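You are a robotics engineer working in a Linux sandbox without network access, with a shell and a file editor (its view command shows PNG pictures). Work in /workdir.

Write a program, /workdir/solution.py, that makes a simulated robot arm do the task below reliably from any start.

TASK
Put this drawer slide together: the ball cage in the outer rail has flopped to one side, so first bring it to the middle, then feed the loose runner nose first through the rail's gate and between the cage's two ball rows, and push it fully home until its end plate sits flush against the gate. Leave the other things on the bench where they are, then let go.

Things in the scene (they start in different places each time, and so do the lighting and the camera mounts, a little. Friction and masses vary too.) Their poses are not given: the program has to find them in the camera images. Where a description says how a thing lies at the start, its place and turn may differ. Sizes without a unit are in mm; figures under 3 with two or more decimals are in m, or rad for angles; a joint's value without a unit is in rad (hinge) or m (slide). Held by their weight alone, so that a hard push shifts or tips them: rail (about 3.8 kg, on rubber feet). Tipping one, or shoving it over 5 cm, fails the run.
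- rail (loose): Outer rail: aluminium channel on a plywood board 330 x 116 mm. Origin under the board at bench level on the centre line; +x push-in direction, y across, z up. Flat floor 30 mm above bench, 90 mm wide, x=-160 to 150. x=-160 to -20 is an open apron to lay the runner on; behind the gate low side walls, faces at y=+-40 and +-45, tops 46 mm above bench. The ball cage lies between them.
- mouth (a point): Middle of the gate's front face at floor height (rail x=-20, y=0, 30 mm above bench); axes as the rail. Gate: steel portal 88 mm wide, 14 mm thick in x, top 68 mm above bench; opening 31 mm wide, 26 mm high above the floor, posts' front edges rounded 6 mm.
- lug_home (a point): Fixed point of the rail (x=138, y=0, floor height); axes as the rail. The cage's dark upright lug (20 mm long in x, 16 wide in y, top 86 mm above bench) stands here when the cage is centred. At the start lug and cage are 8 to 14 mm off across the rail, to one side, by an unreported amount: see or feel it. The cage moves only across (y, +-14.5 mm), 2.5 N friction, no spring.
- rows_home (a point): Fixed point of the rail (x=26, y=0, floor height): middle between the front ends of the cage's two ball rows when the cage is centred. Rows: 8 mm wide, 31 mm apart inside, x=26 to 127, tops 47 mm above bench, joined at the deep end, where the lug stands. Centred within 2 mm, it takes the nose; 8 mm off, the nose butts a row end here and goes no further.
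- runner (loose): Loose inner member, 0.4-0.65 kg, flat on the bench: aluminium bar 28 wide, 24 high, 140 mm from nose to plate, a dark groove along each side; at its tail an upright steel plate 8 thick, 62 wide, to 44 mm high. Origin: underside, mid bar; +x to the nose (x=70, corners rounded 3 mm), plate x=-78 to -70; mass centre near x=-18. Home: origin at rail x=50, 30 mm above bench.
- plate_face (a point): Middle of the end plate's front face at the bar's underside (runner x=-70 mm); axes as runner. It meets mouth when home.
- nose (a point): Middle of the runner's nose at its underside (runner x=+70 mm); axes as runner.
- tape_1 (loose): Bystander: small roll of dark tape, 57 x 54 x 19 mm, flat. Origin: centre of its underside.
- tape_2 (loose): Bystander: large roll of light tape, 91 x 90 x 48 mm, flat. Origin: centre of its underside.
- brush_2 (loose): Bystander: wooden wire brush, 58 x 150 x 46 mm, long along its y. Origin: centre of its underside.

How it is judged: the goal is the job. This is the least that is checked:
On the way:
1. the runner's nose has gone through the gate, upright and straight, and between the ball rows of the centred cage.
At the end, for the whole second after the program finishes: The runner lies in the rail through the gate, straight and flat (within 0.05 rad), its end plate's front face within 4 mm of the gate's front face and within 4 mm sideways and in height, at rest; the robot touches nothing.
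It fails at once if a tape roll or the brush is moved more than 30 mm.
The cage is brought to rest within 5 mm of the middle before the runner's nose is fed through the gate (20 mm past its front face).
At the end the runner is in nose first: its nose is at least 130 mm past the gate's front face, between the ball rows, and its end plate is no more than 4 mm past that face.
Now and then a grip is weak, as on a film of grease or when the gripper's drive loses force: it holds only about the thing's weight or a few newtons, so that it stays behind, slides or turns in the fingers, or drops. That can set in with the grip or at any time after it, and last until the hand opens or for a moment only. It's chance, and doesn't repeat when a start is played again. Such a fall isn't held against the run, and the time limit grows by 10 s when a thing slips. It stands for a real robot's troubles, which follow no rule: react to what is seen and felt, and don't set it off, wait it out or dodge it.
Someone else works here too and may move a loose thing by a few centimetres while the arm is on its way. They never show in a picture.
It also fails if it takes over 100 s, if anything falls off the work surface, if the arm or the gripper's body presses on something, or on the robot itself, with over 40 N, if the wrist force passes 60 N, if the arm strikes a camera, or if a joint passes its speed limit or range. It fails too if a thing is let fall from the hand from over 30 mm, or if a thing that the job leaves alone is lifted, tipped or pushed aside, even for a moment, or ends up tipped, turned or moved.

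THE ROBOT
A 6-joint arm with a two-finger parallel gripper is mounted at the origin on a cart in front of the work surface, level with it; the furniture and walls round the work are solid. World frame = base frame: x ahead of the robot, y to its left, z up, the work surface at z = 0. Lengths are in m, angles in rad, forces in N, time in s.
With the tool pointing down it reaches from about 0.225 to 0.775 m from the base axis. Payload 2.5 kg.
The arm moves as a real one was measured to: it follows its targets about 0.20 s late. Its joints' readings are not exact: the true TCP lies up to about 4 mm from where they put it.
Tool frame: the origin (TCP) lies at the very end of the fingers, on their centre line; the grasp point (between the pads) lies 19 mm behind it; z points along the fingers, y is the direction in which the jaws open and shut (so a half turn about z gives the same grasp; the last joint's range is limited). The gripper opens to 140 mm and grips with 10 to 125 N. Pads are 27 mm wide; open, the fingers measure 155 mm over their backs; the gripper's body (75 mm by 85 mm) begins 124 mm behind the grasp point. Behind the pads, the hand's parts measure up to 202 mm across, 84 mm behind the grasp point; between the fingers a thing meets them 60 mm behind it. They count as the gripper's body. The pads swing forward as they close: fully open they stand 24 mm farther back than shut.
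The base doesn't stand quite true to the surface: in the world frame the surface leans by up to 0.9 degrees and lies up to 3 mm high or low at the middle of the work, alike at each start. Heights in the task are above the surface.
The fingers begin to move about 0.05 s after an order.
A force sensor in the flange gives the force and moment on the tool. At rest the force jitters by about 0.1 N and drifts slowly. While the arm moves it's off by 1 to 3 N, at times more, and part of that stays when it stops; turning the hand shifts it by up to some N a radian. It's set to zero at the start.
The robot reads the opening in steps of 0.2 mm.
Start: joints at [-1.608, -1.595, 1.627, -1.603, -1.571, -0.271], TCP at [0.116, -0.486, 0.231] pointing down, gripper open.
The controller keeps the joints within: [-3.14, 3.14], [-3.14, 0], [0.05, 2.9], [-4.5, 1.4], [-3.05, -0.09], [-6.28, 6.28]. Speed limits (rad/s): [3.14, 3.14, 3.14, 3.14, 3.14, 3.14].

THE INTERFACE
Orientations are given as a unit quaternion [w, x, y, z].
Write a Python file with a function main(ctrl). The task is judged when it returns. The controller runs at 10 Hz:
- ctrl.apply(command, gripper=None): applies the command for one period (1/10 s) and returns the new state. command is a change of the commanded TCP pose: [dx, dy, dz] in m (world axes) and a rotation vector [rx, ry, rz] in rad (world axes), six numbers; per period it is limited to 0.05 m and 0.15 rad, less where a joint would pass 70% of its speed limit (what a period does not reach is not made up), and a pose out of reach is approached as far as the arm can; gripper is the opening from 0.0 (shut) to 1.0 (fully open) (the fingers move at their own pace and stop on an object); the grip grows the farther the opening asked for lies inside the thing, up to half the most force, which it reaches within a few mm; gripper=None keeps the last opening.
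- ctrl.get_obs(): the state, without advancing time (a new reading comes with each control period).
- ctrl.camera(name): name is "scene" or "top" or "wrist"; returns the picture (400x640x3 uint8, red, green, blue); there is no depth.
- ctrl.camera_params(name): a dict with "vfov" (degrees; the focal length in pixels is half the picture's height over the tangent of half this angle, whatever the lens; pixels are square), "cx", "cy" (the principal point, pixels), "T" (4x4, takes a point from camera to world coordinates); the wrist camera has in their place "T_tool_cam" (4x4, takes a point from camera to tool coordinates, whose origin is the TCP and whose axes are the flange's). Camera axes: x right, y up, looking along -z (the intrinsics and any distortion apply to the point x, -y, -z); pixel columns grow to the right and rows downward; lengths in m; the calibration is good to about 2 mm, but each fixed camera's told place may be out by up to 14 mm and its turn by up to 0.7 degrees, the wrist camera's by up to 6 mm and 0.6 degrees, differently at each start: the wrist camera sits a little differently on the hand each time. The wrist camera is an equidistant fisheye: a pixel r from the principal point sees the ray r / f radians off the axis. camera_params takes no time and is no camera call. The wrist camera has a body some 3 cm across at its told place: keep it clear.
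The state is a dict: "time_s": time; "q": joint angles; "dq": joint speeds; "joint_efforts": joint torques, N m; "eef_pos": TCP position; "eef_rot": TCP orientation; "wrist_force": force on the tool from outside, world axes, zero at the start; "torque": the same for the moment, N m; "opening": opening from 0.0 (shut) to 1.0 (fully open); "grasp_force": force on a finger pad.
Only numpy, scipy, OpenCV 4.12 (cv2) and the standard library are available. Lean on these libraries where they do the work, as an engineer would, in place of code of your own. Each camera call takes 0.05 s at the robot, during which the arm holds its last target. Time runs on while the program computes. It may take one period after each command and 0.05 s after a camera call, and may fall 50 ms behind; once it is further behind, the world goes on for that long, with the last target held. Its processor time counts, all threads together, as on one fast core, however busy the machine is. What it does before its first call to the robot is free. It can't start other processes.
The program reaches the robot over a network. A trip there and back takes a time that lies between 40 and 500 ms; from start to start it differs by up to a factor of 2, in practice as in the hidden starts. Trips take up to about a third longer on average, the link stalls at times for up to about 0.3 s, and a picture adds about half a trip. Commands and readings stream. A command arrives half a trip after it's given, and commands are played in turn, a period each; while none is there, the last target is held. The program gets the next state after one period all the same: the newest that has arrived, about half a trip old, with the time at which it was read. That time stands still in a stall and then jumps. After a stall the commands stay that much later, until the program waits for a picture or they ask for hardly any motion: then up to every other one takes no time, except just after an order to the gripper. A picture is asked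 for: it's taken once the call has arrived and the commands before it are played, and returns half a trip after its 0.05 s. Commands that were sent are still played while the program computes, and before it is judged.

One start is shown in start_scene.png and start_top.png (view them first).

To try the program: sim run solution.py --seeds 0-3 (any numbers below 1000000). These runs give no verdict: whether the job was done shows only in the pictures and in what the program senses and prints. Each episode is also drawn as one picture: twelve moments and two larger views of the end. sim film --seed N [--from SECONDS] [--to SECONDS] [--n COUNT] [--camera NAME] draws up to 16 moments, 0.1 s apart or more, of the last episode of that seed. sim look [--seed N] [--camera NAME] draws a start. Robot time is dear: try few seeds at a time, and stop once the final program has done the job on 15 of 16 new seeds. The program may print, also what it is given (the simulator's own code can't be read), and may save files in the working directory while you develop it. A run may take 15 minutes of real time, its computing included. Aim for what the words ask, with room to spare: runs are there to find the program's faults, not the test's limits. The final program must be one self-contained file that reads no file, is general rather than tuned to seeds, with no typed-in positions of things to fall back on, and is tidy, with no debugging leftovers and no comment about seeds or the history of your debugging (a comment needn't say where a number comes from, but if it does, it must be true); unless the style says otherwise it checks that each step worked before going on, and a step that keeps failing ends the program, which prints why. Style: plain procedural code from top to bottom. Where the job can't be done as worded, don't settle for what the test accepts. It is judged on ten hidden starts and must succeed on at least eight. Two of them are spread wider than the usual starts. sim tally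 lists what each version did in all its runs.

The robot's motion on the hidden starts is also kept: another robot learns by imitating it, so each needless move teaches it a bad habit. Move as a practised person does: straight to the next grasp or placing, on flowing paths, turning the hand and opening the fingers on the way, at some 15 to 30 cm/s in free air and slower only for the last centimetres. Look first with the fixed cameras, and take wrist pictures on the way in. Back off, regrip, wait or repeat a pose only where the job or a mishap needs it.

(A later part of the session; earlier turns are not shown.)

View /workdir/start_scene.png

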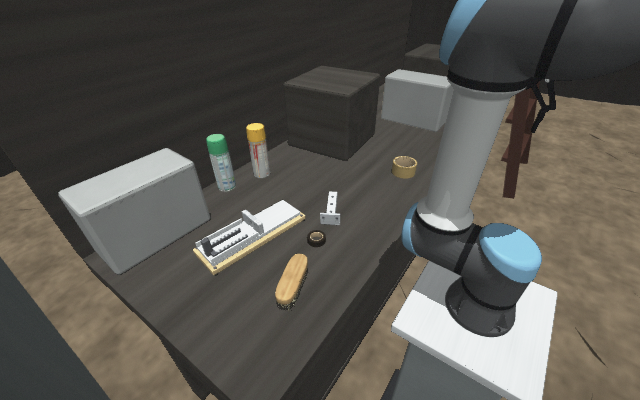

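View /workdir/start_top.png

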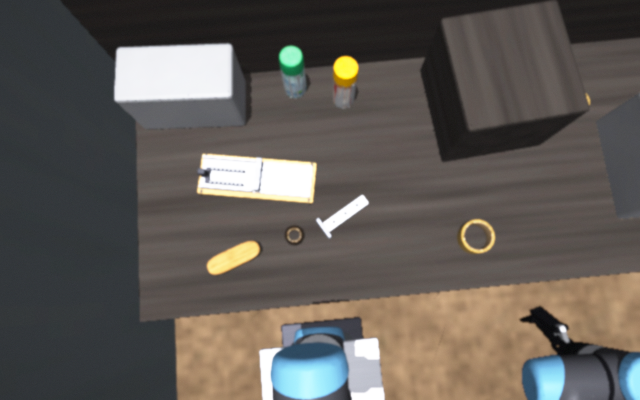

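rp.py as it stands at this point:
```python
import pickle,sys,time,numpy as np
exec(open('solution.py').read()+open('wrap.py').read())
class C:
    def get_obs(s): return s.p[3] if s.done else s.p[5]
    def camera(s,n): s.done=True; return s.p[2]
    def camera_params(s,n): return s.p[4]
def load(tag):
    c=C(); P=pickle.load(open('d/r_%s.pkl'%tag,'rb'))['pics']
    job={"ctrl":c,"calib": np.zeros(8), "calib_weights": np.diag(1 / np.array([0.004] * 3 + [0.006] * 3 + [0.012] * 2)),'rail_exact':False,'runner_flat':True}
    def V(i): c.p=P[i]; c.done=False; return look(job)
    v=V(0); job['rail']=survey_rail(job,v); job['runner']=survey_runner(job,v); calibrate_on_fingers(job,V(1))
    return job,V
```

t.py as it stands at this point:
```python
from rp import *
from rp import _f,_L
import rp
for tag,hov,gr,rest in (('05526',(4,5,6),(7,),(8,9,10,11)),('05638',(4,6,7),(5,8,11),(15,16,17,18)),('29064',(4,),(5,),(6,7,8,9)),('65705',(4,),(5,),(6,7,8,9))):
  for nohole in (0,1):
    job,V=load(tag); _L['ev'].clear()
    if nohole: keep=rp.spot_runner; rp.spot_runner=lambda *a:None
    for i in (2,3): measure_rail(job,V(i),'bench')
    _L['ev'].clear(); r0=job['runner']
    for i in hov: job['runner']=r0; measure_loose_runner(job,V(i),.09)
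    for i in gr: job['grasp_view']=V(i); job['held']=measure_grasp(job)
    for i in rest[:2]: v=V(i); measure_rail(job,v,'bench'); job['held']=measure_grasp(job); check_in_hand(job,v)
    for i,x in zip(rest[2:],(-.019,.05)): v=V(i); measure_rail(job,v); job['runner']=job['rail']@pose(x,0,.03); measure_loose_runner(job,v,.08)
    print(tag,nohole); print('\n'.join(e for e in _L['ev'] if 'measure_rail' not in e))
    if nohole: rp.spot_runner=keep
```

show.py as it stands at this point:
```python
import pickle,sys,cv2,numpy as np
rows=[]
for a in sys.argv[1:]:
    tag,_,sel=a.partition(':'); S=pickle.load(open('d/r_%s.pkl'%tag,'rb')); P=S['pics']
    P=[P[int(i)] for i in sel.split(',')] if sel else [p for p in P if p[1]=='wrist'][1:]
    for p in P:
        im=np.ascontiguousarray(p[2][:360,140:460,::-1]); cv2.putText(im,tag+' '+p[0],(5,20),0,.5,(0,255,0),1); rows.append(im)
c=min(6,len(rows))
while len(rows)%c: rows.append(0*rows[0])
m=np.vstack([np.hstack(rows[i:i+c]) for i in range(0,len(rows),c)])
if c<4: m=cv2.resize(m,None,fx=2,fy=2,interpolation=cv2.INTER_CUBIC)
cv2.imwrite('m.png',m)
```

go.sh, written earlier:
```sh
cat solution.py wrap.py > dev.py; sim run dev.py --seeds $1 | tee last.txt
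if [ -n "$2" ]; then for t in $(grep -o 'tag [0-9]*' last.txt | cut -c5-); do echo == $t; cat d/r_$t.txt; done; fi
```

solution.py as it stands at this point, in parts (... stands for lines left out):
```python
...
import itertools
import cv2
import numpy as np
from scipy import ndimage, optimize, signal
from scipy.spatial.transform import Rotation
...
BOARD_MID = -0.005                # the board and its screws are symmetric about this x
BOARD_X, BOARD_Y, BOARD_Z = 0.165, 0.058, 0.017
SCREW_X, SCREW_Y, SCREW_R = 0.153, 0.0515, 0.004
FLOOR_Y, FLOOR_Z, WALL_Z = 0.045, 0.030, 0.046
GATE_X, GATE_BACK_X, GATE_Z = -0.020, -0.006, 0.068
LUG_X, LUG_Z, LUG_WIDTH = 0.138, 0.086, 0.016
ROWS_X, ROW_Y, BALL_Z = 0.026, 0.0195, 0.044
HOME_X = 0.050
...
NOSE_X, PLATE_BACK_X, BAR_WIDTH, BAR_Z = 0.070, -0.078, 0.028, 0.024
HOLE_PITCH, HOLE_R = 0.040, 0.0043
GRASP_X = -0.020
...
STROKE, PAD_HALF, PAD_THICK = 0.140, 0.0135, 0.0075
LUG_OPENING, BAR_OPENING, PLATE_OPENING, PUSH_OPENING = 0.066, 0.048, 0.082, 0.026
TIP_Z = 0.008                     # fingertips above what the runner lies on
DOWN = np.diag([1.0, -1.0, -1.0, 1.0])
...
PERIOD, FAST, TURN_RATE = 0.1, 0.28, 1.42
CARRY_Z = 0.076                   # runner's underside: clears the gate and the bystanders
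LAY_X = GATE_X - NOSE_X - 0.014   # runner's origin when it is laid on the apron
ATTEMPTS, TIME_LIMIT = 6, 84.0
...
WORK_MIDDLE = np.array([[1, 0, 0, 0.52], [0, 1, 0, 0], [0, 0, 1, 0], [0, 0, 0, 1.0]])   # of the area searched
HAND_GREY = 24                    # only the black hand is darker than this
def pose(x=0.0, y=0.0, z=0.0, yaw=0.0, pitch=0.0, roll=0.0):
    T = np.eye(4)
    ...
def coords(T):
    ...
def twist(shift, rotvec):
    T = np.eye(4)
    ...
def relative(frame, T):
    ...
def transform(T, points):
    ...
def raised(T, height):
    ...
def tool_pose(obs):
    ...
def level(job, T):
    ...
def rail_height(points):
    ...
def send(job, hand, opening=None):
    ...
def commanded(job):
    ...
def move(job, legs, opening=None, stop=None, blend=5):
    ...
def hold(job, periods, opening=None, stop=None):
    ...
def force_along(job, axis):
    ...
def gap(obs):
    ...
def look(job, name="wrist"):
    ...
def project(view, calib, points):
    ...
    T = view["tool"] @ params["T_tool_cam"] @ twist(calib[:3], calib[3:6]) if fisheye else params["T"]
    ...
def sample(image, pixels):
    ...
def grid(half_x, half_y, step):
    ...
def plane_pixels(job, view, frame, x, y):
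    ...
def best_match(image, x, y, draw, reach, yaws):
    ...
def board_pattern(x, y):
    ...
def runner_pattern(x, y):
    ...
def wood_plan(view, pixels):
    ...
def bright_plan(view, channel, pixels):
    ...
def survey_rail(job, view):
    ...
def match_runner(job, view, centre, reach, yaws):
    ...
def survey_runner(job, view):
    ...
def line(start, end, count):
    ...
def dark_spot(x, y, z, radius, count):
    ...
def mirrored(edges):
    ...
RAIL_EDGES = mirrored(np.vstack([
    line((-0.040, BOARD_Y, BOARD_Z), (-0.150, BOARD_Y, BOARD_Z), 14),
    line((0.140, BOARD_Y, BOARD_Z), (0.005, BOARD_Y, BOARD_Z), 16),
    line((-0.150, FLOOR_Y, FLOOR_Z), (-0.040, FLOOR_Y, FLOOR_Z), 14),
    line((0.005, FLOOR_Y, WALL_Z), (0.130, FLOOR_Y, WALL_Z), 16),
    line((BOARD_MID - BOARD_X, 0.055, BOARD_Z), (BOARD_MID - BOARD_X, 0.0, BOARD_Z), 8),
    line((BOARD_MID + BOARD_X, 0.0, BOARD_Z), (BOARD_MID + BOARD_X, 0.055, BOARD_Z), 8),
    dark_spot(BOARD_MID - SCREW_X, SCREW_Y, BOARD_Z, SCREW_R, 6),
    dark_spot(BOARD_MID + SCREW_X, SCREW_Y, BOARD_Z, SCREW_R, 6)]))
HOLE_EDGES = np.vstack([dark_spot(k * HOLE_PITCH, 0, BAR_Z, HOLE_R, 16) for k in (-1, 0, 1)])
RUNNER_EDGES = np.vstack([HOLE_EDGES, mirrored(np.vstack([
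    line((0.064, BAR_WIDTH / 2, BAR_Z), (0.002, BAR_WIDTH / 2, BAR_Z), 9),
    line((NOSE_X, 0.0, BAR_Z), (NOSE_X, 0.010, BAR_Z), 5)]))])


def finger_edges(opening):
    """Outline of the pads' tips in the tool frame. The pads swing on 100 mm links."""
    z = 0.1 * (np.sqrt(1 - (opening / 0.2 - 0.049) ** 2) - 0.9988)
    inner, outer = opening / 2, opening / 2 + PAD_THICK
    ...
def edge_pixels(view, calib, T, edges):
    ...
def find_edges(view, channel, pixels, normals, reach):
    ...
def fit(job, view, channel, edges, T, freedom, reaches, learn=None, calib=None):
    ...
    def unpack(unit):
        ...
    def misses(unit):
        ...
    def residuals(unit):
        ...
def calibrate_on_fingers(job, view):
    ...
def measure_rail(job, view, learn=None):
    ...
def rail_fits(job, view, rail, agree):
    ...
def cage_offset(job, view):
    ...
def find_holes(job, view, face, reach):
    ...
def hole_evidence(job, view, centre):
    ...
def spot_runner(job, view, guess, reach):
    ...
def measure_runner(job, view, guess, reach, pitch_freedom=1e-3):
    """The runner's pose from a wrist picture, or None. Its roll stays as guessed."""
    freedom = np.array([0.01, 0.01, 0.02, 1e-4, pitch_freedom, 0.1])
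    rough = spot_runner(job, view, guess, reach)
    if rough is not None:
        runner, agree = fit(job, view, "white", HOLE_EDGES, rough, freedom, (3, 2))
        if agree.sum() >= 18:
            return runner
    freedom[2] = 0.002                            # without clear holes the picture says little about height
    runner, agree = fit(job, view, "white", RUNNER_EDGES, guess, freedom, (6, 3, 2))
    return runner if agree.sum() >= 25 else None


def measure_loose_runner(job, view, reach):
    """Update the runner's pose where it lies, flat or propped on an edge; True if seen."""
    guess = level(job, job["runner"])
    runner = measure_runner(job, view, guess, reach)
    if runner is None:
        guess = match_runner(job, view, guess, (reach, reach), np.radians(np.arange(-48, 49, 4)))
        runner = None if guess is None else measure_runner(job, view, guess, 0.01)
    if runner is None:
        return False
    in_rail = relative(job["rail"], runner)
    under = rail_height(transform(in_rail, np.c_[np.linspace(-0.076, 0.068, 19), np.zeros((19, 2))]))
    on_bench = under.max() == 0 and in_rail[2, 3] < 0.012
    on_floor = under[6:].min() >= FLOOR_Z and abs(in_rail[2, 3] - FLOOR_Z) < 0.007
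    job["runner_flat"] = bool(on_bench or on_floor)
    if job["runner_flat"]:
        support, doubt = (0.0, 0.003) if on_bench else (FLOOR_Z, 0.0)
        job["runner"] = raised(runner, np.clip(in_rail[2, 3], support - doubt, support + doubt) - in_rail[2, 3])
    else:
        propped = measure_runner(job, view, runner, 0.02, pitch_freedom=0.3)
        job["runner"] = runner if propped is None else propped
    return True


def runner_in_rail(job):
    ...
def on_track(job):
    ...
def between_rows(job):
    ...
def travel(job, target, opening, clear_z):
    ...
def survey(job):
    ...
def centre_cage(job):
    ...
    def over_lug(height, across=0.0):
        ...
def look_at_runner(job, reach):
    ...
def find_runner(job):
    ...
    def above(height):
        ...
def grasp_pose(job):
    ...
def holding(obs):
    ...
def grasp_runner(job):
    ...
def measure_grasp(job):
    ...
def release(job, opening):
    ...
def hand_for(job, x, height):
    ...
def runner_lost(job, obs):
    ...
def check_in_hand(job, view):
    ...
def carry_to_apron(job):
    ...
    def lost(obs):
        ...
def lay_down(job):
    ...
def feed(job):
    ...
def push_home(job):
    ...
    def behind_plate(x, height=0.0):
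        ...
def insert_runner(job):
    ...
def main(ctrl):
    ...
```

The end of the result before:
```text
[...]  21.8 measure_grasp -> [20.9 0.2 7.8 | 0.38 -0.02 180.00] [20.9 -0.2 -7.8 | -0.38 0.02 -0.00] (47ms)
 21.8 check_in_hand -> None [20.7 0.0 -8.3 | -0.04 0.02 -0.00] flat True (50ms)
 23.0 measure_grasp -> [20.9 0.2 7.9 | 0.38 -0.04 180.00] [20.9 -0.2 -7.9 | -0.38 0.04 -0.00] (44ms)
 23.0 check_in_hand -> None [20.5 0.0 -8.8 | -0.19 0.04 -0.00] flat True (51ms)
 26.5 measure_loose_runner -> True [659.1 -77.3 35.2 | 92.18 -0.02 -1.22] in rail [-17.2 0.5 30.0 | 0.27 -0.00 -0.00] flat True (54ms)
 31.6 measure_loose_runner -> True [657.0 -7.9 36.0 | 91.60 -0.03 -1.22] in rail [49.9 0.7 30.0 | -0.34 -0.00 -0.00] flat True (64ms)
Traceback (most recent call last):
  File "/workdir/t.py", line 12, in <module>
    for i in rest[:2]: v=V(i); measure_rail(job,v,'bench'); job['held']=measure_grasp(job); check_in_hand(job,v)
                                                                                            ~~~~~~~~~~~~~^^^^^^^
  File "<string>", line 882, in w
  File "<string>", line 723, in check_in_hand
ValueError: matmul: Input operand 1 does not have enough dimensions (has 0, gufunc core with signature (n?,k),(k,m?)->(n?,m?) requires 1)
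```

```bash
cd /workdir; cat > t2.py <<'E'
from rp import *
from rp import _f,_L
import rp
bm=rp.best_match; im=[]
def b(i,*a):
    r=bm(i,*a); print('score',r[0]); im.append(i); return r
for tag,hov in (('05526',(4,5,6)),('05638',(4,6,7)),('29064',(4,)),('65705',(4,))):
    job,V=load(tag); rp.best_match=b
    for i in (2,3): measure_rail(job,V(i),'bench')
    im.pop()
    r0=job['runner']
    for i in hov:
        v=V(i); job['runner']=r0; measure_loose_runner(job,v,.09); tr=job['runner']
        g=match_runner(job,v,level(job,r0),(.09,.09),np.radians(np.arange(-48,49,4)))
        if g is not None:
            r,a=fit(job,v,'white',RUNNER_EDGES,g,[.01,.01,.002,1e-4,1e-3,.1],(6,3,2))
            print(tag,i,_f(relative(tr,g)),_f(relative(tr,r)),a[:48].sum(),a[48:].sum())
    rp.best_match=bm
cv2.imwrite('m.png',cv2.resize(np.hstack(im)*255,None,fx=2,fy=2))
E
python3 t2.py
```

View /workdir/m.png

```text
score 0.540726363658905
score 0.7348230481147766
05526 4 [-9.4 -1.9 0.6 | 1.37 -0.00 -0.00] [-1.3 -1.5 3.5 | 0.95 -0.00 0.00] 11 14
score 0.8474498987197876
05526 5 [-7.9 -0.8 1.1 | -3.33 -0.00 0.00] [0.8 -0.7 4.6 | -1.43 -0.00 -0.00] 23 23
score 0.809049129486084
05526 6 [-12.4 -0.4 -2.3 | -2.83 0.00 -0.00] [-12.3 0.3 1.8 | -1.03 -0.00 -0.00] 0 12
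score 0.5579062104225159
score 0.643875777721405
05638 4 [8.1 -0.1 -1.9 | -0.94 -0.00 0.00] [1.2 -0.1 0.4 | 0.03 -0.00 -0.00] 14 18
score 0.6706958413124084
05638 6 [7.8 0.0 -1.9 | 3.22 -0.00 -0.00] [10.3 0.0 3.1 | -0.10 -0.00 0.00] 3 14
score 0.6599216461181641
05638 7 [8.6 0.0 -1.4 | -0.94 -0.00 0.00] [10.7 0.8 2.3 | -1.28 -0.00 0.00] 2 13
score 0.525390088558197
score 0.8499524593353271
29064 4 [-10.2 -0.1 -0.5 | -1.16 -0.00 0.00] [-12.4 -0.3 3.6 | -0.10 -0.00 -0.00] 6 18
score 0.5177125930786133
score 0.7951173782348633
65705 4 [7.3 0.4 -1.0 | 0.58 0.00 0.00] [0.4 -0.1 2.7 | 0.05 -0.01 0.00] 48 28
[ WARN:0@6.786] global loadsave.cpp:1063 imwrite_ Unsupported depth image for selected encoder is fallbacked to CV_8U.
```

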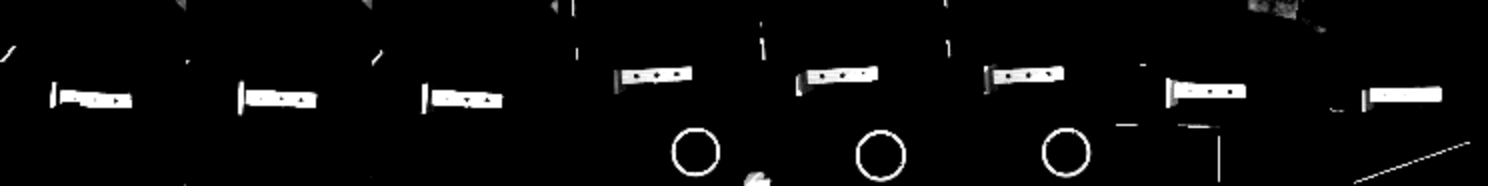

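```bash
cd /workdir; python3 - <<'E'
s=open('solution.py').read()
def R(a,b):
    global s
    assert s.count(a)==1,(s.count(a),a); s=s.replace(a,b)
R('''RUNNER_EDGES = np.vstack([HOLE_EDGES, mirrored(np.vstack([
    line((0.064, BAR_WIDTH / 2, BAR_Z), (0.002, BAR_WIDTH / 2, BAR_Z), 9),
    line((NOSE_X, 0.0, BAR_Z), (NOSE_X, 0.010, BAR_Z), 5)]))])''','''BAR_EDGES = mirrored(np.vstack([line((0.060, BAR_WIDTH / 2, BAR_Z), (0.002, BAR_WIDTH / 2, BAR_Z), 9),
                                line((NOSE_X, 0.0, BAR_Z), (NOSE_X, 0.010, BAR_Z), 5)]))''')
R('"white", RUNNER_EDGES, guess, freedom, (6, 3, 2))','"white", np.vstack([HOLE_EDGES, BAR_EDGES]), guess, freedom, (4, 3, 2))')
R('''        runner = None if guess is None else measure_runner(job, view, guess, 0.01)
''','''        if guess is not None:
            guess, _ = fit(job, view, "white", BAR_EDGES, guess, [0.02, 0.01, 1e-3, 1e-4, 1e-4, 0.1], (18, 5))
            runner = measure_runner(job, view, guess, 0.01)
''')
open('solution.py','w').write(s)
E
python3 t.py | cut -c1-140 | grep -A12 ' 1$'; sh go.sh 4-9
```

```text
05526 1
  8.8 measure_loose_runner -> True [520.7 -258.3 3.2 | -135.65 0.75 0.42] in rail [-367.3 63.6 1.3 | 143.54 -0.01 0.00] flat True (285ms)
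  9.9 measure_loose_runner -> True [520.7 -256.6 2.1 | -135.54 0.75 0.42] in rail [-365.7 63.9 0.2 | 143.65 -0.01 0.00] flat True (297ms)
 11.0 measure_loose_runner -> True [520.7 -256.9 4.9 | -135.02 0.75 0.42] in rail [-366.0 63.8 3.0 | 144.16 -0.00 0.00] flat True (292ms)
 12.5 measure_grasp -> [20.7 0.0 5.9 | -0.14 -0.00 180.00] [20.7 -0.0 -5.9 | 0.14 0.00 -0.00] (35ms)
 15.4 measure_grasp -> [20.8 0.1 5.8 | -0.07 0.06 180.00] [20.8 -0.1 -5.8 | 0.07 -0.06 -0.00] (32ms)
 15.4 check_in_hand -> None [20.3 0.1 -7.8 | 0.08 -0.07 -0.00] flat True (29ms)
 16.6 measure_grasp -> [20.7 0.2 5.9 | -0.06 0.00 180.00] [20.7 -0.2 -5.9 | 0.06 -0.00 -0.00] (32ms)
 16.6 check_in_hand -> None [20.3 0.2 -7.8 | 0.08 -0.00 -0.00] flat True (32ms)
 20.2 measure_loose_runner -> True [638.0 73.6 34.7 | 80.92 -0.10 -1.14] in rail [-19.9 0.3 30.0 | 0.10 0.01 0.00] flat True (42ms)
 24.9 measure_loose_runner -> True [649.6 144.1 37.4 | 80.81 -0.11 -1.14] in rail [49.3 0.2 30.0 | 0.05 -0.01 0.00] flat True (43ms)
05638 0
  8.0 measure_loose_runner -> True [448.4 -234.0 1.9 | -177.06 1.10 -0.40] in rail [-169.2 217.3 3.0 | 90.95 0.00 0.00] flat True (48ms)
--
05638 1
  8.0 measure_loose_runner -> True [448.2 -234.0 1.9 | -177.07 1.10 -0.40] in rail [-169.2 217.4 3.0 | 90.95 -0.00 0.00] flat True (256ms)
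 10.1 measure_loose_runner -> True [448.1 -233.9 1.9 | -177.19 1.10 -0.40] in rail [-169.1 217.5 3.0 | 90.82 -0.00 0.00] flat True (299ms)
 11.3 measure_loose_runner -> True [448.5 -233.7 1.9 | -177.08 1.10 -0.40] in rail [-168.9 217.2 3.0 | 90.93 -0.00 0.00] flat True (263ms)
  9.7 measure_grasp -> [20.4 0.2 8.1 | 0.20 0.05 -180.00] [20.4 -0.2 -8.1 | -0.20 -0.05 0.00] (28ms)
 13.0 measure_grasp -> [20.8 0.2 7.4 | 0.28 0.05 -180.00] [20.8 -0.2 -7.4 | -0.28 -0.05 0.00] (43ms)
 16.3 measure_grasp -> [20.9 0.2 7.6 | 0.33 0.08 -180.00] [20.9 -0.2 -7.6 | -0.33 -0.08 0.00] (39ms)
 21.8 measure_grasp -> [20.9 0.2 7.7 | 0.34 -0.02 180.00] [20.9 -0.2 -7.7 | -0.34 0.02 -0.00] (39ms)
 21.8 check_in_hand -> None [20.9 -0.1 -7.6 | -0.17 0.01 -0.00] flat True (34ms)
 23.0 measure_grasp -> [20.9 0.2 7.7 | 0.35 -0.04 180.00] [20.9 -0.2 -7.7 | -0.35 0.04 -0.00] (38ms)
 23.0 check_in_hand -> None [20.9 -0.1 -7.7 | -0.18 0.03 -0.00] flat True (35ms)
 26.5 measure_loose_runner -> True [659.2 -77.1 35.2 | 92.14 -0.03 -1.22] in rail [-17.0 0.5 30.0 | 0.23 -0.01 -0.00] flat True (42ms)
 31.6 measure_loose_runner -> True [657.0 -7.9 36.0 | 91.77 -0.04 -1.22] in rail [49.9 0.6 30.0 | -0.17 -0.01 -0.00] flat True (38ms)
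--
29064 1
  7.8 measure_loose_runner -> True [443.6 -93.7 2.6 | -100.90 0.57 1.18] in rail [-150.7 130.8 2.4 | 179.89 -0.01 -0.00] flat True (64ms)
  9.3 measure_grasp -> [19.8 0.2 6.6 | 0.08 -0.02 180.00] [19.8 -0.2 -6.6 | -0.08 0.02 -0.00] (46ms)
 12.7 measure_grasp -> [20.1 0.2 6.4 | 0.05 0.33 -180.00] [20.1 -0.2 -6.4 | -0.05 -0.33 0.00] (33ms)
 12.7 check_in_hand -> None [19.6 -0.0 -7.4 | -0.05 -0.33 0.00] flat True (35ms)
 13.8 measure_grasp -> [20.1 0.2 6.4 | 0.06 0.36 -180.00] [20.1 -0.2 -6.4 | -0.06 -0.36 0.00] (36ms)
 13.8 check_in_hand -> None [19.5 0.0 -7.9 | 0.04 -0.35 -0.00] flat True (36ms)
 17.2 measure_loose_runner -> True [594.7 9.4 34.7 | 79.26 -0.19 -1.07] in rail [-19.7 0.6 30.0 | 0.09 0.00 -0.00] flat True (42ms)
 21.9 measure_loose_runner -> True [607.8 79.4 37.2 | 79.55 -0.20 -1.07] in rail [49.6 0.8 30.0 | 0.40 -0.01 -0.00] flat True (58ms)
65705 0
  8.1 measure_loose_runner -> True [461.5 -56.1 1.1 | -60.59 -0.14 1.66] in rail [-79.7 191.6 3.0 | -161.21 -0.00 0.00] flat True (64ms)
  9.8 measure_grasp -> [20.9 -0.1 8.4 | -0.11 -0.07 -180.00] [20.9 0.1 -8.4 | 0.11 0.07 0.00] (45ms)
 12.9 measure_grasp -> [21.3 -0.1 8.3 | -0.06 0.40 180.00] [21.3 0.1 -8.3 | 0.06 -0.40 -0.00] (45ms)
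--
65705 1
  8.1 measure_loose_runner -> True [461.6 -56.5 1.1 | -60.55 -0.15 1.66] in rail [-80.1 191.6 3.0 | -161.18 -0.01 0.00] flat True (284ms)
  9.8 measure_grasp -> [21.2 0.0 7.6 | -0.08 -0.07 -180.00] [21.2 -0.0 -7.6 | 0.08 0.07 0.00] (44ms)
 12.9 measure_grasp -> [21.6 0.1 7.4 | -0.03 0.40 180.00] [21.6 -0.1 -7.4 | 0.03 -0.40 -0.00] (47ms)
 12.9 check_in_hand -> None [21.5 0.1 -7.9 | 0.06 -0.41 -0.00] flat True (35ms)
 14.0 measure_grasp -> [21.6 0.1 7.4 | -0.02 0.43 180.00] [21.6 -0.1 -7.4 | 0.02 -0.43 -0.00] (41ms)
 14.0 check_in_hand -> None [21.5 0.2 -8.1 | 0.07 -0.44 -0.00] flat True (35ms)
 17.5 measure_loose_runner -> True [636.6 38.5 35.4 | 100.62 0.07 -1.75] in rail [-17.3 0.5 30.0 | 0.06 -0.01 -0.00] flat True (42ms)
 22.4 measure_loose_runner -> True [623.8 106.6 36.9 | 100.49 0.07 -1.75] in rail [49.8 1.1 30.0 | -0.07 -0.01 0.00] flat True (38ms)
seed 4: ran (42.23 s, 0.39 s of it while the program computed)
  peaks (forces smoothed over 0.04 s; joint_speed as a share of its limit): {'wrist_N': 26.79, 'joint_speed': 0.52}
  printed:
    tag 02528
     21.7 push_home -> the runner is not home  (404ms)
    Trouble: the runner is not home
     25.4 push_home -> the runner is not home  (208ms)
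    Trouble: the runner is not home
     29.1 push_home -> the runner is not home  (272ms)
    Trouble: the runner is not home
     32.6 push_home -> the runner is not home  (441ms)
    Trouble: the runner is not home
     36.9 push_home -> the runner is not home  (204ms)
    Trouble: the runner is not home
     40.9 push_home -> the runner is not home  (503ms)
    Trouble: the runner is not home
    Stopped: the runner is not home
seed 5: ran (23.84 s, 0.23 s of it while the program computed)
  peaks (forces smoothed over 0.04 s; joint_speed as a share of its limit): {'wrist_N': 15.86, 'joint_speed': 0.46}
  printed:
    tag 75301
    Done: the runner is home.
seed 6: ran (29.84 s, 0.19 s of it while the program computed)
  peaks (forces smoothed over 0.04 s; joint_speed as a share of its limit): {'wrist_N': 25.71, 'joint_speed': 0.54}
  printed:
    tag 55811
      8.7 centre_cage -> the cage does not come to the middle  (907ms)
    Trouble: the cage does not come to the middle
    Done: the runner is home.
seed 7: ran (26.71 s, 0.23 s of it while the program computed)
  peaks (forces smoothed over 0.04 s; joint_speed as a share of its limit): {'wrist_N': 17.96, 'joint_speed': 0.37}
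  printed:
    tag 99781
    Done: the runner is home.
seed 8: ran (28.67 s, 0.29 s of it while the program computed)
  peaks (forces smoothed over 0.04 s; joint_speed as a share of its limit): {'wrist_N': 15.46, 'joint_speed': 0.45}; upsets: ['runner was moved 16 mm at 11.8 s']
  printed:
    tag 02168
      6.5 centre_cage -> the cage does not come to the middle  (845ms)
    Trouble: the cage does not come to the middle
    Done: the runner is home.
seed 9: ran (43.94 s, 0.5 s of it while the program computed)
  peaks (forces smoothed over 0.04 s; joint_speed as a share of its limit): {'wrist_N': 18.92, 'joint_speed': 0.38}; upsets: ['runner was moved 22 mm at 7.9 s']
  printed:
    tag 27310
     23.5 push_home -> the runner is not home  (498ms)
    Trouble: the runner is not home
     27.4 push_home -> the runner is not home  (216ms)
    Trouble: the runner is not home
     31.1 push_home -> the runner is not home  (208ms)
    Trouble: the runner is not home
     34.8 push_home -> the runner is not home  (376ms)
    Trouble: the runner is not home
     38.6 push_home -> the runner is not home  (359ms)
    Trouble: the runner is not home
     42.5 push_home -> the runner is not home  (213ms)
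    Trouble: the runner is not home
    Stopped: the runner is not home
seed 4 drawn, picture: /workdir/pics/film_14_4.png
seed 5 drawn, picture: /workdir/pics/film_14_5.png
seed 6 drawn, picture: /workdir/pics/film_14_6.png
seed 7 drawn, picture: /workdir/pics/film_14_7.png
seed 8 drawn, picture: /workdir/pics/film_14_8.png
seed 9 drawn, picture: /workdir/pics/film_14_9.png
6 run
```

```bash
cd /workdir; for t in 02528 27310; do echo == $t; sed -n '4,30p' d/r_$t.txt | cut -c1-150; done; for t in 55811 02168 99781; do echo == $t; sed -n '3,18p' d/r_$t.txt| cut -c1-150; done; grep floor d/r_*.txt; python3 show.py 02528:9,10,11 27310:9,10,11 55811:2,3,4,5,6,7 02168:2,3,4,5,6,7
```

View /workdir/m.png

```text
== 02528
  4.3 measure_rail -> True [550.2 104.7 2.7 | 80.89 -0.26 -0.71]cal -1.2 -0.3 3.3 | -0.09 -0.22 -0.01 0.14 -0.74 tool_y 12.1 (267ms)
  6.0 measure_rail -> True [549.1 100.8 2.8 | 80.97 -0.44 -0.81]cal -1.3 -0.4 3.4 | -0.07 -0.24 -0.01 0.31 -0.86 tool_y -0.7 (87ms)
  6.0 cage_offset -> -1.00mm  (7ms)
  6.1 centre_cage -> None  (536ms)
  8.4 measure_loose_runner -> True [527.8 -168.5 4.0 | 171.95 0.82 -0.43] in rail [-269.3 -21.3 3.0 | 90.98 0.00 0.00] flat True (32ms)
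 10.0 measure_grasp -> [20.7 -0.2 9.0 | -0.39 0.06 180.00] [20.7 0.2 -9.0 | 0.39 -0.06 -0.00] (43ms)
 10.0 grasp_runner -> None  (211ms)
 12.2 measure_rail -> True [547.9 101.3 3.6 | 80.49 -0.36 -1.02]cal -0.4 -0.6 3.3 | 0.00 -0.02 -0.03 0.19 -1.07 tool_y -4.0 (100ms)
 12.2 measure_grasp -> [20.6 -0.2 9.3 | -0.35 -0.15 -180.00] [20.6 0.2 -9.3 | 0.35 0.15 0.00] (43ms)
 12.2 cage_offset -> -1.00mm  (7ms)
 12.2 check_in_hand -> None [20.6 0.2 -9.5 | 0.20 0.16 0.00] flat True (47ms)
 13.1 carry_to_apron -> None  (305ms)
 13.3 measure_rail -> True [547.0 101.5 3.0 | 80.95 -0.31 -1.03]cal -0.3 -0.8 3.3 | 0.04 -0.01 -0.03 0.15 -1.07 tool_y 0.4 (78ms)
 13.3 check_in_hand -> None [20.6 0.2 -9.6 | 0.26 0.16 0.00] flat True (45ms)
 14.1 lay_down -> None floor 1.29mm (186ms)
 16.7 measure_rail -> True [547.3 99.7 3.1 | 80.93 -0.31 -1.03]cal -0.3 -0.8 3.3 | 0.04 -0.01 -0.03 0.15 -1.07 tool_y 0.4 (28ms)
 16.7 measure_loose_runner -> True [543.4 82.1 33.0 | 80.75 -0.32 -1.03] in rail [-17.8 0.6 30.0 | -0.19 -0.00 -0.00] flat True (45ms)
 16.7 feed -> None  (165ms)
 21.7 measure_rail -> True [555.2 149.6 5.1 | 80.93 -0.31 -1.03]cal -0.3 -0.8 3.3 | 0.04 -0.01 -0.03 0.15 -1.07 tool_y -0.4 (203ms)
 21.7 measure_loose_runner -> True [554.0 151.1 35.1 | 80.94 -0.31 -1.03] in rail [1.5 0.9 30.0 | 0.02 -0.00 -0.00] flat True (77ms)
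 21.7 push_home -> the runner is not home  (404ms)
 25.4 measure_rail -> True [555.1 148.1 4.7 | 81.09 -0.31 -1.03]cal -0.3 -0.8 3.3 | 0.04 -0.01 -0.03 0.15 -1.07 tool_y 0.1 (23ms)
 25.4 measure_loose_runner -> True [557.3 171.1 34.8 | 81.10 -0.31 -1.03] in rail [23.3 0.9 30.0 | 0.02 -0.00 -0.00] flat True (39ms)
 25.4 push_home -> the runner is not home  (208ms)
 29.1 measure_rail -> True [556.5 153.4 3.5 | 81.25 -0.31 -1.03]cal -0.3 -0.8 3.3 | 0.04 -0.01 -0.03 0.15 -1.07 tool_y 0.5 (39ms)
 29.1 measure_loose_runner -> True [560.3 187.5 33.7 | 81.17 -0.31 -1.03] in rail [34.5 0.9 30.0 | -0.08 0.00 -0.00] flat True (35ms)
 29.1 push_home -> the runner is not home  (272ms)
== 27310
  4.4 measure_rail -> True [615.0 42.0 5.9 | 96.56 0.23 -1.11]cal -3.0 1.8 -1.7 | -0.26 -0.09 -0.07 -0.10 -1.13 tool_y -19.0 (260ms)
  6.1 measure_rail -> True [616.1 43.1 4.8 | 96.55 0.17 -1.12]cal -3.0 1.7 -1.7 | -0.24 -0.09 -0.07 -0.04 -1.13 tool_y 1.3 (63ms)
  6.1 cage_offset -> 1.00mm  (7ms)
  6.2 centre_cage -> None  (523ms)
  8.7 measure_loose_runner -> True [531.5 -263.6 3.4 | -31.60 -0.98 0.56] in rail [-295.1 119.0 0.0 | -128.14 0.00 -0.00] flat True (67ms)
 10.4 measure_grasp -> [19.9 0.0 8.5 | 0.06 -0.08 180.00] [19.9 -0.0 -8.5 | -0.06 0.08 -0.00] (37ms)
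 10.4 grasp_runner -> None  (271ms)
 13.3 measure_rail -> True [617.6 42.1 5.2 | 95.42 0.10 -1.37]cal -2.0 1.8 -1.9 | -0.28 0.15 -0.08 0.03 -1.37 tool_y 3.4 (86ms)
 13.3 measure_grasp -> [20.0 0.1 8.4 | 0.15 0.09 -180.00] [20.0 -0.1 -8.4 | -0.15 -0.09 0.00] (34ms)
 13.3 cage_offset -> 1.50mm  (6ms)
 13.4 check_in_hand -> None [20.0 -0.0 -8.7 | -0.08 -0.08 0.00] flat True (32ms)
 14.3 carry_to_apron -> None  (289ms)
 14.6 measure_rail -> True [616.1 42.6 5.7 | 96.47 0.14 -1.41]cal -1.9 1.8 -1.9 | -0.26 0.19 -0.09 0.02 -1.42 tool_y 1.2 (67ms)
 14.6 check_in_hand -> None [20.0 -0.0 -8.9 | -0.10 -0.08 0.00] flat True (31ms)
 15.6 lay_down -> None floor -0.34mm (176ms)
 18.2 measure_rail -> True [616.3 41.9 4.8 | 96.49 0.14 -1.41]cal -1.9 1.8 -1.9 | -0.26 0.19 -0.09 0.02 -1.42 tool_y 0.0 (35ms)
 18.2 measure_loose_runner -> True [617.2 22.6 34.8 | 96.37 0.14 -1.41] in rail [-19.3 0.5 30.0 | -0.12 -0.00 -0.00] flat True (39ms)
 18.2 feed -> None  (190ms)
 23.5 measure_rail -> True [612.0 80.8 5.2 | 96.52 0.14 -1.41]cal -1.9 1.8 -1.9 | -0.26 0.19 -0.09 0.02 -1.42 tool_y 0.0 (262ms)
 23.5 measure_loose_runner -> True [609.1 93.6 35.1 | 96.47 0.14 -1.41] in rail [13.0 0.7 30.0 | -0.05 0.00 0.00] flat True (53ms)
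 23.5 push_home -> the runner is not home  (498ms)
 27.4 measure_rail -> True [612.1 80.9 2.1 | 96.38 0.14 -1.41]cal -1.9 1.8 -1.9 | -0.26 0.19 -0.09 0.02 -1.42 tool_y -0.4 (35ms)
 27.4 measure_loose_runner -> True [606.5 118.0 32.0 | 96.34 0.14 -1.41] in rail [37.4 0.8 30.0 | -0.04 -0.00 0.00] flat True (42ms)
 27.4 push_home -> the runner is not home  (216ms)
 31.1 measure_rail -> True [611.4 86.7 5.2 | 96.30 0.14 -1.41]cal -1.9 1.8 -1.9 | -0.26 0.19 -0.09 0.02 -1.42 tool_y -0.3 (48ms)
 31.1 measure_loose_runner -> True [605.9 123.8 35.1 | 96.27 0.14 -1.41] in rail [37.5 0.7 30.0 | -0.03 0.00 0.00] flat True (42ms)
 31.1 push_home -> the runner is not home  (208ms)
== 55811
  0.5 calibrate_on_fingers -> True cal -1.5 3.3 -4.9 | -0.21 0.06 -0.17 0.00 0.00 (98ms)
  4.4 measure_rail -> True [563.4 80.1 4.3 | 87.47 -0.42 -1.17]cal -2.3 3.0 -4.8 | -0.14 -0.16 -0.15 0.37 -1.18 tool_y 0.8 (251ms)
  6.2 measure_rail -> True [566.6 84.8 3.0 | 87.34 -0.46 -1.18]cal -2.4 3.0 -4.7 | -0.12 -0.17 -0.16 0.40 -1.20 tool_y 3.1 (91ms)
  6.2 cage_offset -> 3.00mm  (7ms)
  7.2 measure_rail -> True [566.6 86.8 2.9 | 87.32 -0.52 -1.21]cal -2.4 2.9 -4.7 | -0.10 -0.17 -0.16 0.46 -1.23 tool_y -3.8 (99ms)
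  7.2 cage_offset -> -4.00mm  (10ms)
  8.1 measure_rail -> True [566.6 88.6 2.7 | 87.38 -0.53 -1.21]cal -2.4 2.9 -4.7 | -0.09 -0.17 -0.16 0.48 -1.24 tool_y -1.3 (107ms)
  8.1 cage_offset -> -1.50mm  (10ms)
  8.7 centre_cage -> the cage does not come to the middle  (907ms)
  9.8 measure_rail -> True [566.5 90.4 3.6 | 87.46 -0.54 -1.23]cal -2.4 2.9 -4.7 | -0.09 -0.17 -0.16 0.49 -1.25 tool_y -0.3 (66ms)
 11.7 measure_rail -> True [566.5 89.7 3.1 | 87.41 -0.55 -1.22]cal -2.4 2.9 -4.7 | -0.09 -0.17 -0.16 0.49 -1.25 tool_y 0.1 (79ms)
 11.7 cage_offset -> 0.00mm  (9ms)
 11.8 centre_cage -> None  (279ms)
 14.6 measure_loose_runner -> True [539.8 -193.3 3.0 | 29.15 -1.33 -0.18] in rail [-283.9 13.8 3.0 | -58.26 0.00 -0.00] flat True (59ms)
 16.4 measure_grasp -> [18.2 -0.1 8.7 | -0.01 -0.06 -180.00] [18.2 0.1 -8.7 | 0.01 0.06 0.00] (43ms)
 16.4 grasp_runner -> None  (274ms)
== 02168
  0.5 calibrate_on_fingers -> True cal 1.2 2.7 -1.7 | -0.08 -0.05 0.07 0.00 0.00 (82ms)
  4.7 measure_rail -> True [613.0 122.5 5.9 | 96.76 -0.18 -0.78]cal 0.6 2.6 -1.6 | -0.05 -0.19 0.08 0.27 -0.75 tool_y -3.9 (254ms)
  6.4 measure_rail -> True [618.3 129.9 4.0 | 96.69 -0.21 -0.80]cal 0.6 2.6 -1.6 | -0.04 -0.20 0.08 0.30 -0.77 tool_y 6.2 (396ms)
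  6.4 cage_offset -> 6.00mm  (7ms)
  6.5 centre_cage -> the cage does not come to the middle  (845ms)
  7.6 measure_rail -> True [617.7 130.4 5.1 | 96.70 -0.18 -0.79]cal 0.6 2.6 -1.6 | -0.04 -0.20 0.08 0.27 -0.76 tool_y 0.4 (63ms)
  9.4 measure_rail -> True [618.4 129.8 4.3 | 96.71 -0.16 -0.77]cal 0.6 2.6 -1.6 | -0.05 -0.19 0.08 0.25 -0.75 tool_y 0.6 (71ms)
  9.4 cage_offset -> 0.50mm  (10ms)
  9.6 centre_cage -> None  (280ms)
 12.7 measure_loose_runner -> True [553.4 -281.5 -1.3 | 25.13 -0.79 -0.09] in rail [-401.0 112.6 -3.0 | -71.57 -0.00 0.00] flat True (63ms)
 14.5 measure_grasp -> [18.3 -0.5 6.2 | 0.34 -0.04 180.00] [18.3 0.5 -6.2 | -0.34 0.04 -0.00] (47ms)
 14.5 grasp_runner -> None  (315ms)
 17.1 measure_rail -> True [619.3 128.9 4.9 | 96.46 -0.04 -1.25]cal 2.6 2.2 -1.9 | 0.07 0.29 0.03 0.19 -1.24 tool_y 1.8 (73ms)
 17.1 measure_grasp -> [18.5 -0.3 5.9 | 0.59 0.38 -180.00] [18.5 0.3 -5.9 | -0.59 -0.38 0.00] (46ms)
 17.1 cage_offset -> 0.50mm  (7ms)
 17.2 check_in_hand -> None [19.2 0.1 -4.2 | -0.37 -0.38 0.00] flat True (39ms)
== 99781
  0.4 calibrate_on_fingers -> True cal 1.3 2.7 -1.9 | -0.19 -0.00 -0.22 0.00 0.00 (67ms)
  4.3 measure_rail -> True [642.1 64.3 5.6 | 84.13 -0.32 -0.76]cal 0.7 2.5 -1.7 | -0.14 -0.15 -0.21 0.24 -0.79 tool_y -1.2 (226ms)
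  6.0 measure_rail -> True [643.6 64.8 4.7 | 84.09 -0.46 -0.74]cal 0.7 2.4 -1.7 | -0.11 -0.14 -0.21 0.38 -0.78 tool_y 1.5 (79ms)
  6.0 cage_offset -> 1.50mm  (6ms)
  6.8 measure_rail -> True [643.6 65.0 4.5 | 84.10 -0.49 -0.76]cal 0.7 2.4 -1.7 | -0.10 -0.15 -0.21 0.41 -0.81 tool_y -1.8 (83ms)
  6.8 cage_offset -> -2.00mm  (8ms)
  7.5 measure_rail -> True [643.4 65.1 4.5 | 84.09 -0.51 -0.79]cal 0.7 2.4 -1.7 | -0.10 -0.15 -0.21 0.43 -0.83 tool_y -0.8 (99ms)
  7.5 cage_offset -> -1.00mm  (7ms)
  7.6 centre_cage -> None  (813ms)
 10.4 measure_loose_runner -> True [388.1 -293.3 -1.5 | -84.07 0.34 0.87] in rail [-382.8 217.1 0.4 | -168.15 0.00 -0.00] flat True (60ms)
 12.2 measure_grasp -> [20.8 -0.3 6.5 | -0.13 -0.06 -180.00] [20.8 0.3 -6.5 | 0.13 0.06 0.00] (51ms)
 12.2 grasp_runner -> None  (271ms)
 15.4 measure_rail -> True [642.7 64.1 5.6 | 84.05 -0.27 -1.10]cal 2.0 1.6 -1.8 | 0.12 0.17 -0.25 0.16 -1.12 tool_y 2.7 (85ms)
 15.4 measure_grasp -> [21.0 -0.1 6.4 | -0.02 0.24 180.00] [21.0 0.1 -6.4 | 0.02 -0.24 -0.00] (46ms)
 15.4 cage_offset -> -1.00mm  (11ms)
 15.4 check_in_hand -> None [21.0 0.2 -6.4 | 0.07 -0.24 -0.00] flat True (39ms)
d/r_02168.txt: 19.3 lay_down -> None floor -0.26mm (173ms)
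d/r_02528.txt: 14.1 lay_down -> None floor 1.29mm (186ms)
d/r_05526.txt: 17.5 lay_down -> None floor 0.17mm (213ms)
d/r_05638.txt: 23.8 lay_down -> None floor 0.96mm (170ms)
d/r_27310.txt: 15.6 lay_down -> None floor -0.34mm (176ms)
d/r_29064.txt: 14.6 lay_down -> None floor 0.47mm (183ms)
d/r_55811.txt: 20.4 lay_down -> None floor 0.78mm (183ms)
d/r_65705.txt: 14.8 lay_down -> None floor 0.69mm (166ms)
d/r_75301.txt: 15.0 lay_down -> None floor 0.89mm (188ms)
d/r_99781.txt: 17.3 lay_down -> None floor 1.17mm (165ms)
```

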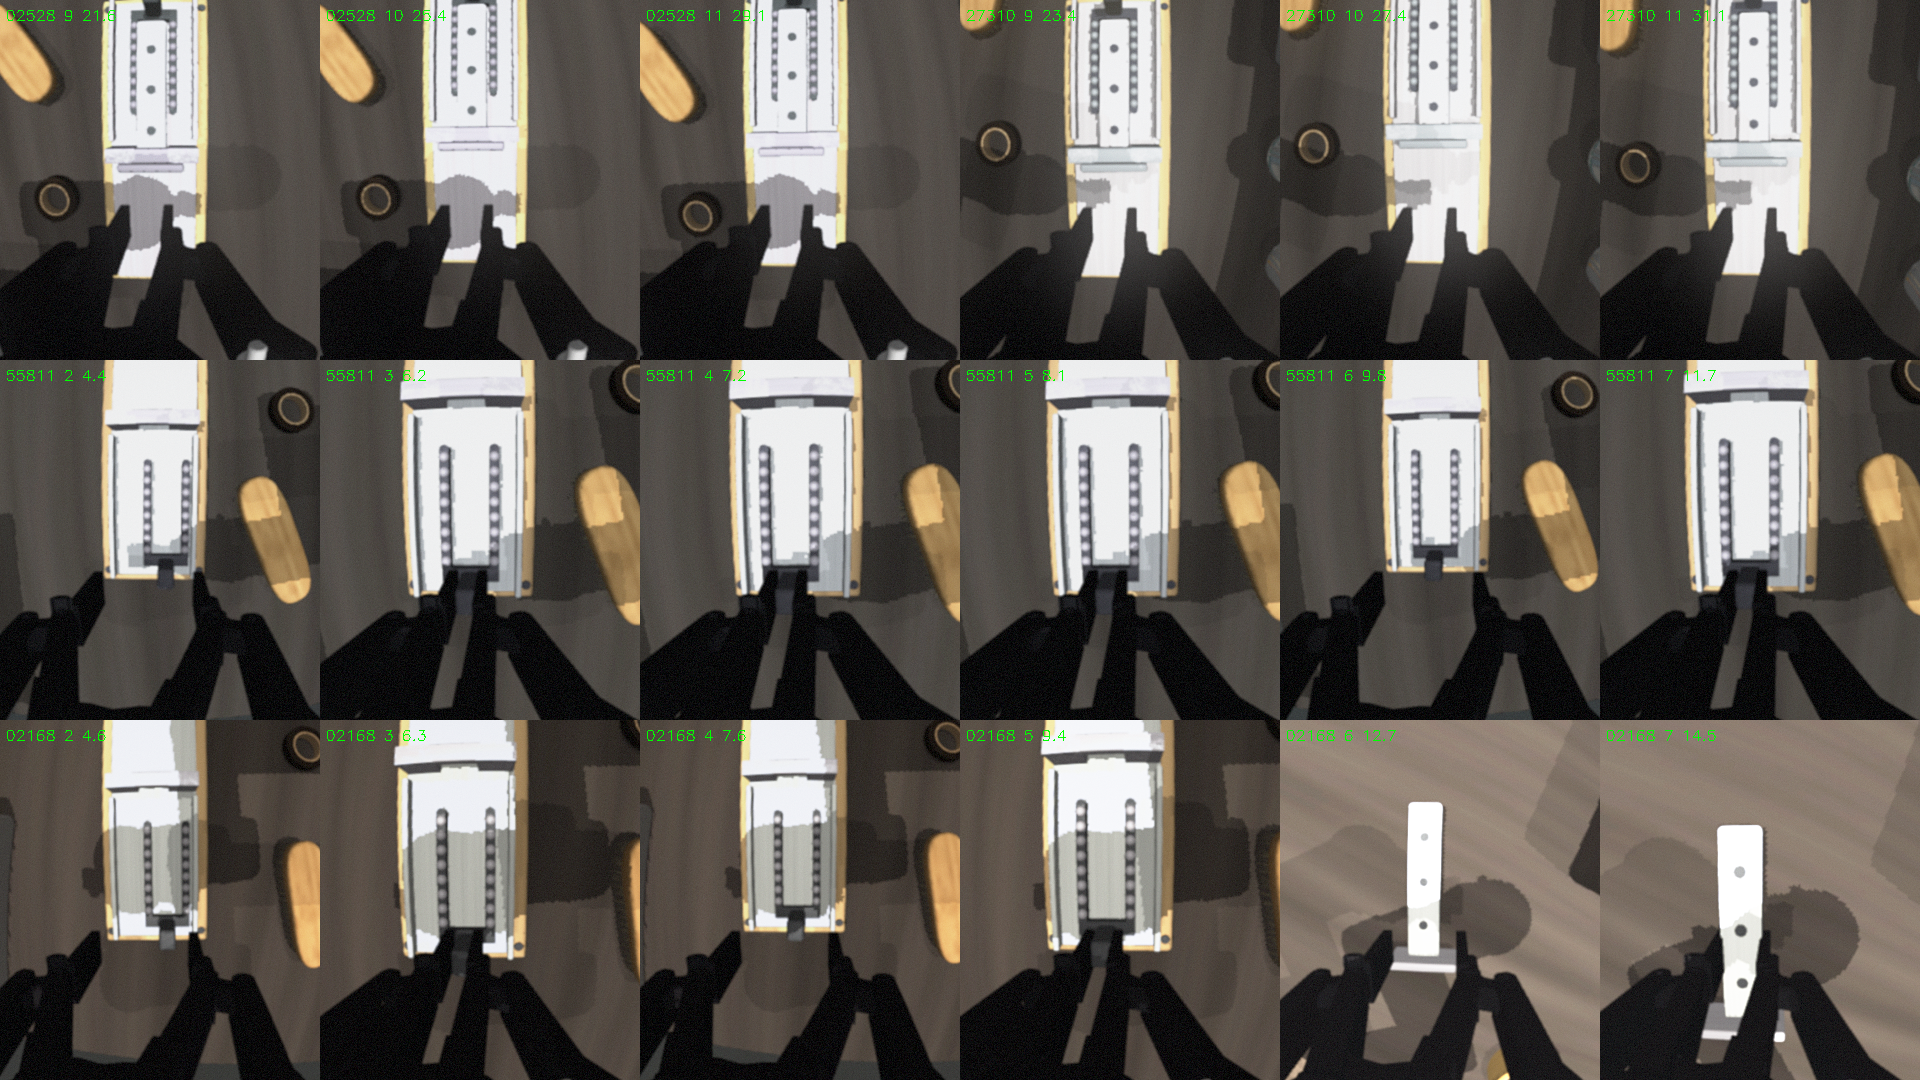

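```bash
cd /workdir; cat > t.py <<'E'
from rp import *
from rp import _f,_L
from scipy.interpolate import PchipInterpolator as PI
import glob
for f in sorted(glob.glob('d/r_*.pkl')):
    tag=f[4:9]; S=pickle.load(open(f,'rb')); P=S['pics']
    O={round(o['time_s'],4):o for o in [l[2] for l in S['log']]+[p[3] for p in P]}; T=np.array(sorted(O)); X=PI(T,[O[t]['eef_pos'] for t in T])
    job,V=load(tag); measure_rail(job,V(2),'bench')
    k=max(i for i in range(3,8) if P[i][3]['opening']<.12)
    job['rail_exact']=False; measure_rail(job,V(k),'bench'); true=job['rail'].copy(); job['rail_exact']=False
    v=V(2); measure_rail(job,v); p=v['tool'][:3,3]+true[:3,3]-job['rail'][:3,3]
    tb,ta=P[2][5]['time_s'],P[2][3]['time_s']; ts=np.arange(tb-.1,ta+.2,.005); e=np.linalg.norm(X(ts)-p,axis=1); t=ts[e.argmin()]
    print(tag,'dt %.3f  t-tb %.3f ta-t %.3f res %.1f'%(ta-tb,t-tb,ta-t,e.min()*1e3),'move',np.round((P[2][3]['eef_pos']-P[2][5]['eef_pos'])*1e3,1),'dts',[round(p[3]['time_s']-p[5]['time_s'],2) for p in P[:10]])
E
python3 t.py
```

```text
02168 dt 0.417  t-tb 0.325 ta-t 0.092 res 0.8 move [30.6 48.3 -6.5] dts [0.2, 0.26, 0.42, 0.23, 0.25, 0.27, 0.36, 0.24, 0.27, 0.36]
02528 dt 0.317  t-tb 0.135 ta-t 0.182 res 0.9 move [11.8 20.5 -2.9] dts [0.15, 0.17, 0.32, 0.19, 0.18, 0.2, 0.2, 0.22, 0.27, 0.2]
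05526 dt 0.208  t-tb 0.120 ta-t 0.088 res 0.5 move [14.2 19.1 -2.8] dts [0.23, 0.15, 0.21, 0.23, 0.19, 0.25, 0.2, 0.2, 0.2, 0.2]
05638 dt 0.275  t-tb 0.160 ta-t 0.115 res 1.2 move [22.8 24.5 -4.4] dts [0.16, 0.19, 0.28, 0.26, 0.23, 0.22, 0.24, 0.24, 0.21, 0.2]
27310 dt 0.258  t-tb 0.175 ta-t 0.083 res 0.8 move [13.8 19.4 -2.9] dts [0.18, 0.23, 0.26, 0.24, 0.27, 0.25, 0.36, 0.33, 0.27, 0.28]
29064 dt 0.167  t-tb 0.080 ta-t 0.087 res 1.1 move [ 6.5  8.5 -1.3] dts [0.12, 0.18, 0.17, 0.17, 0.19, 0.2, 0.21, 0.18, 0.22, 0.21]
55811 dt 0.392  t-tb 0.340 ta-t 0.052 res 2.5 move [24.8 40.3 -5.7] dts [0.17, 0.22, 0.39, 0.27, 0.27, 0.27, 0.27, 0.36, 0.38, 0.33]
65705 dt 0.250  t-tb 0.145 ta-t 0.105 res 1.0 move [14.  21.3 -3.1] dts [0.17, 0.26, 0.25, 0.28, 0.24, 0.23, 0.23, 0.26, 0.25, 0.24]
75301 dt 0.242  t-tb 0.155 ta-t 0.087 res 0.6 move [13.6 24.8 -3.4] dts [0.12, 0.37, 0.24, 0.19, 0.3, 0.29, 0.18, 0.21, 0.2, 0.2]
99781 dt 0.267  t-tb 0.180 ta-t 0.087 res 1.0 move [19.7 26.2 -3.9] dts [0.14, 0.2, 0.27, 0.22, 0.21, 0.21, 0.25, 0.27, 0.22, 0.23]
```

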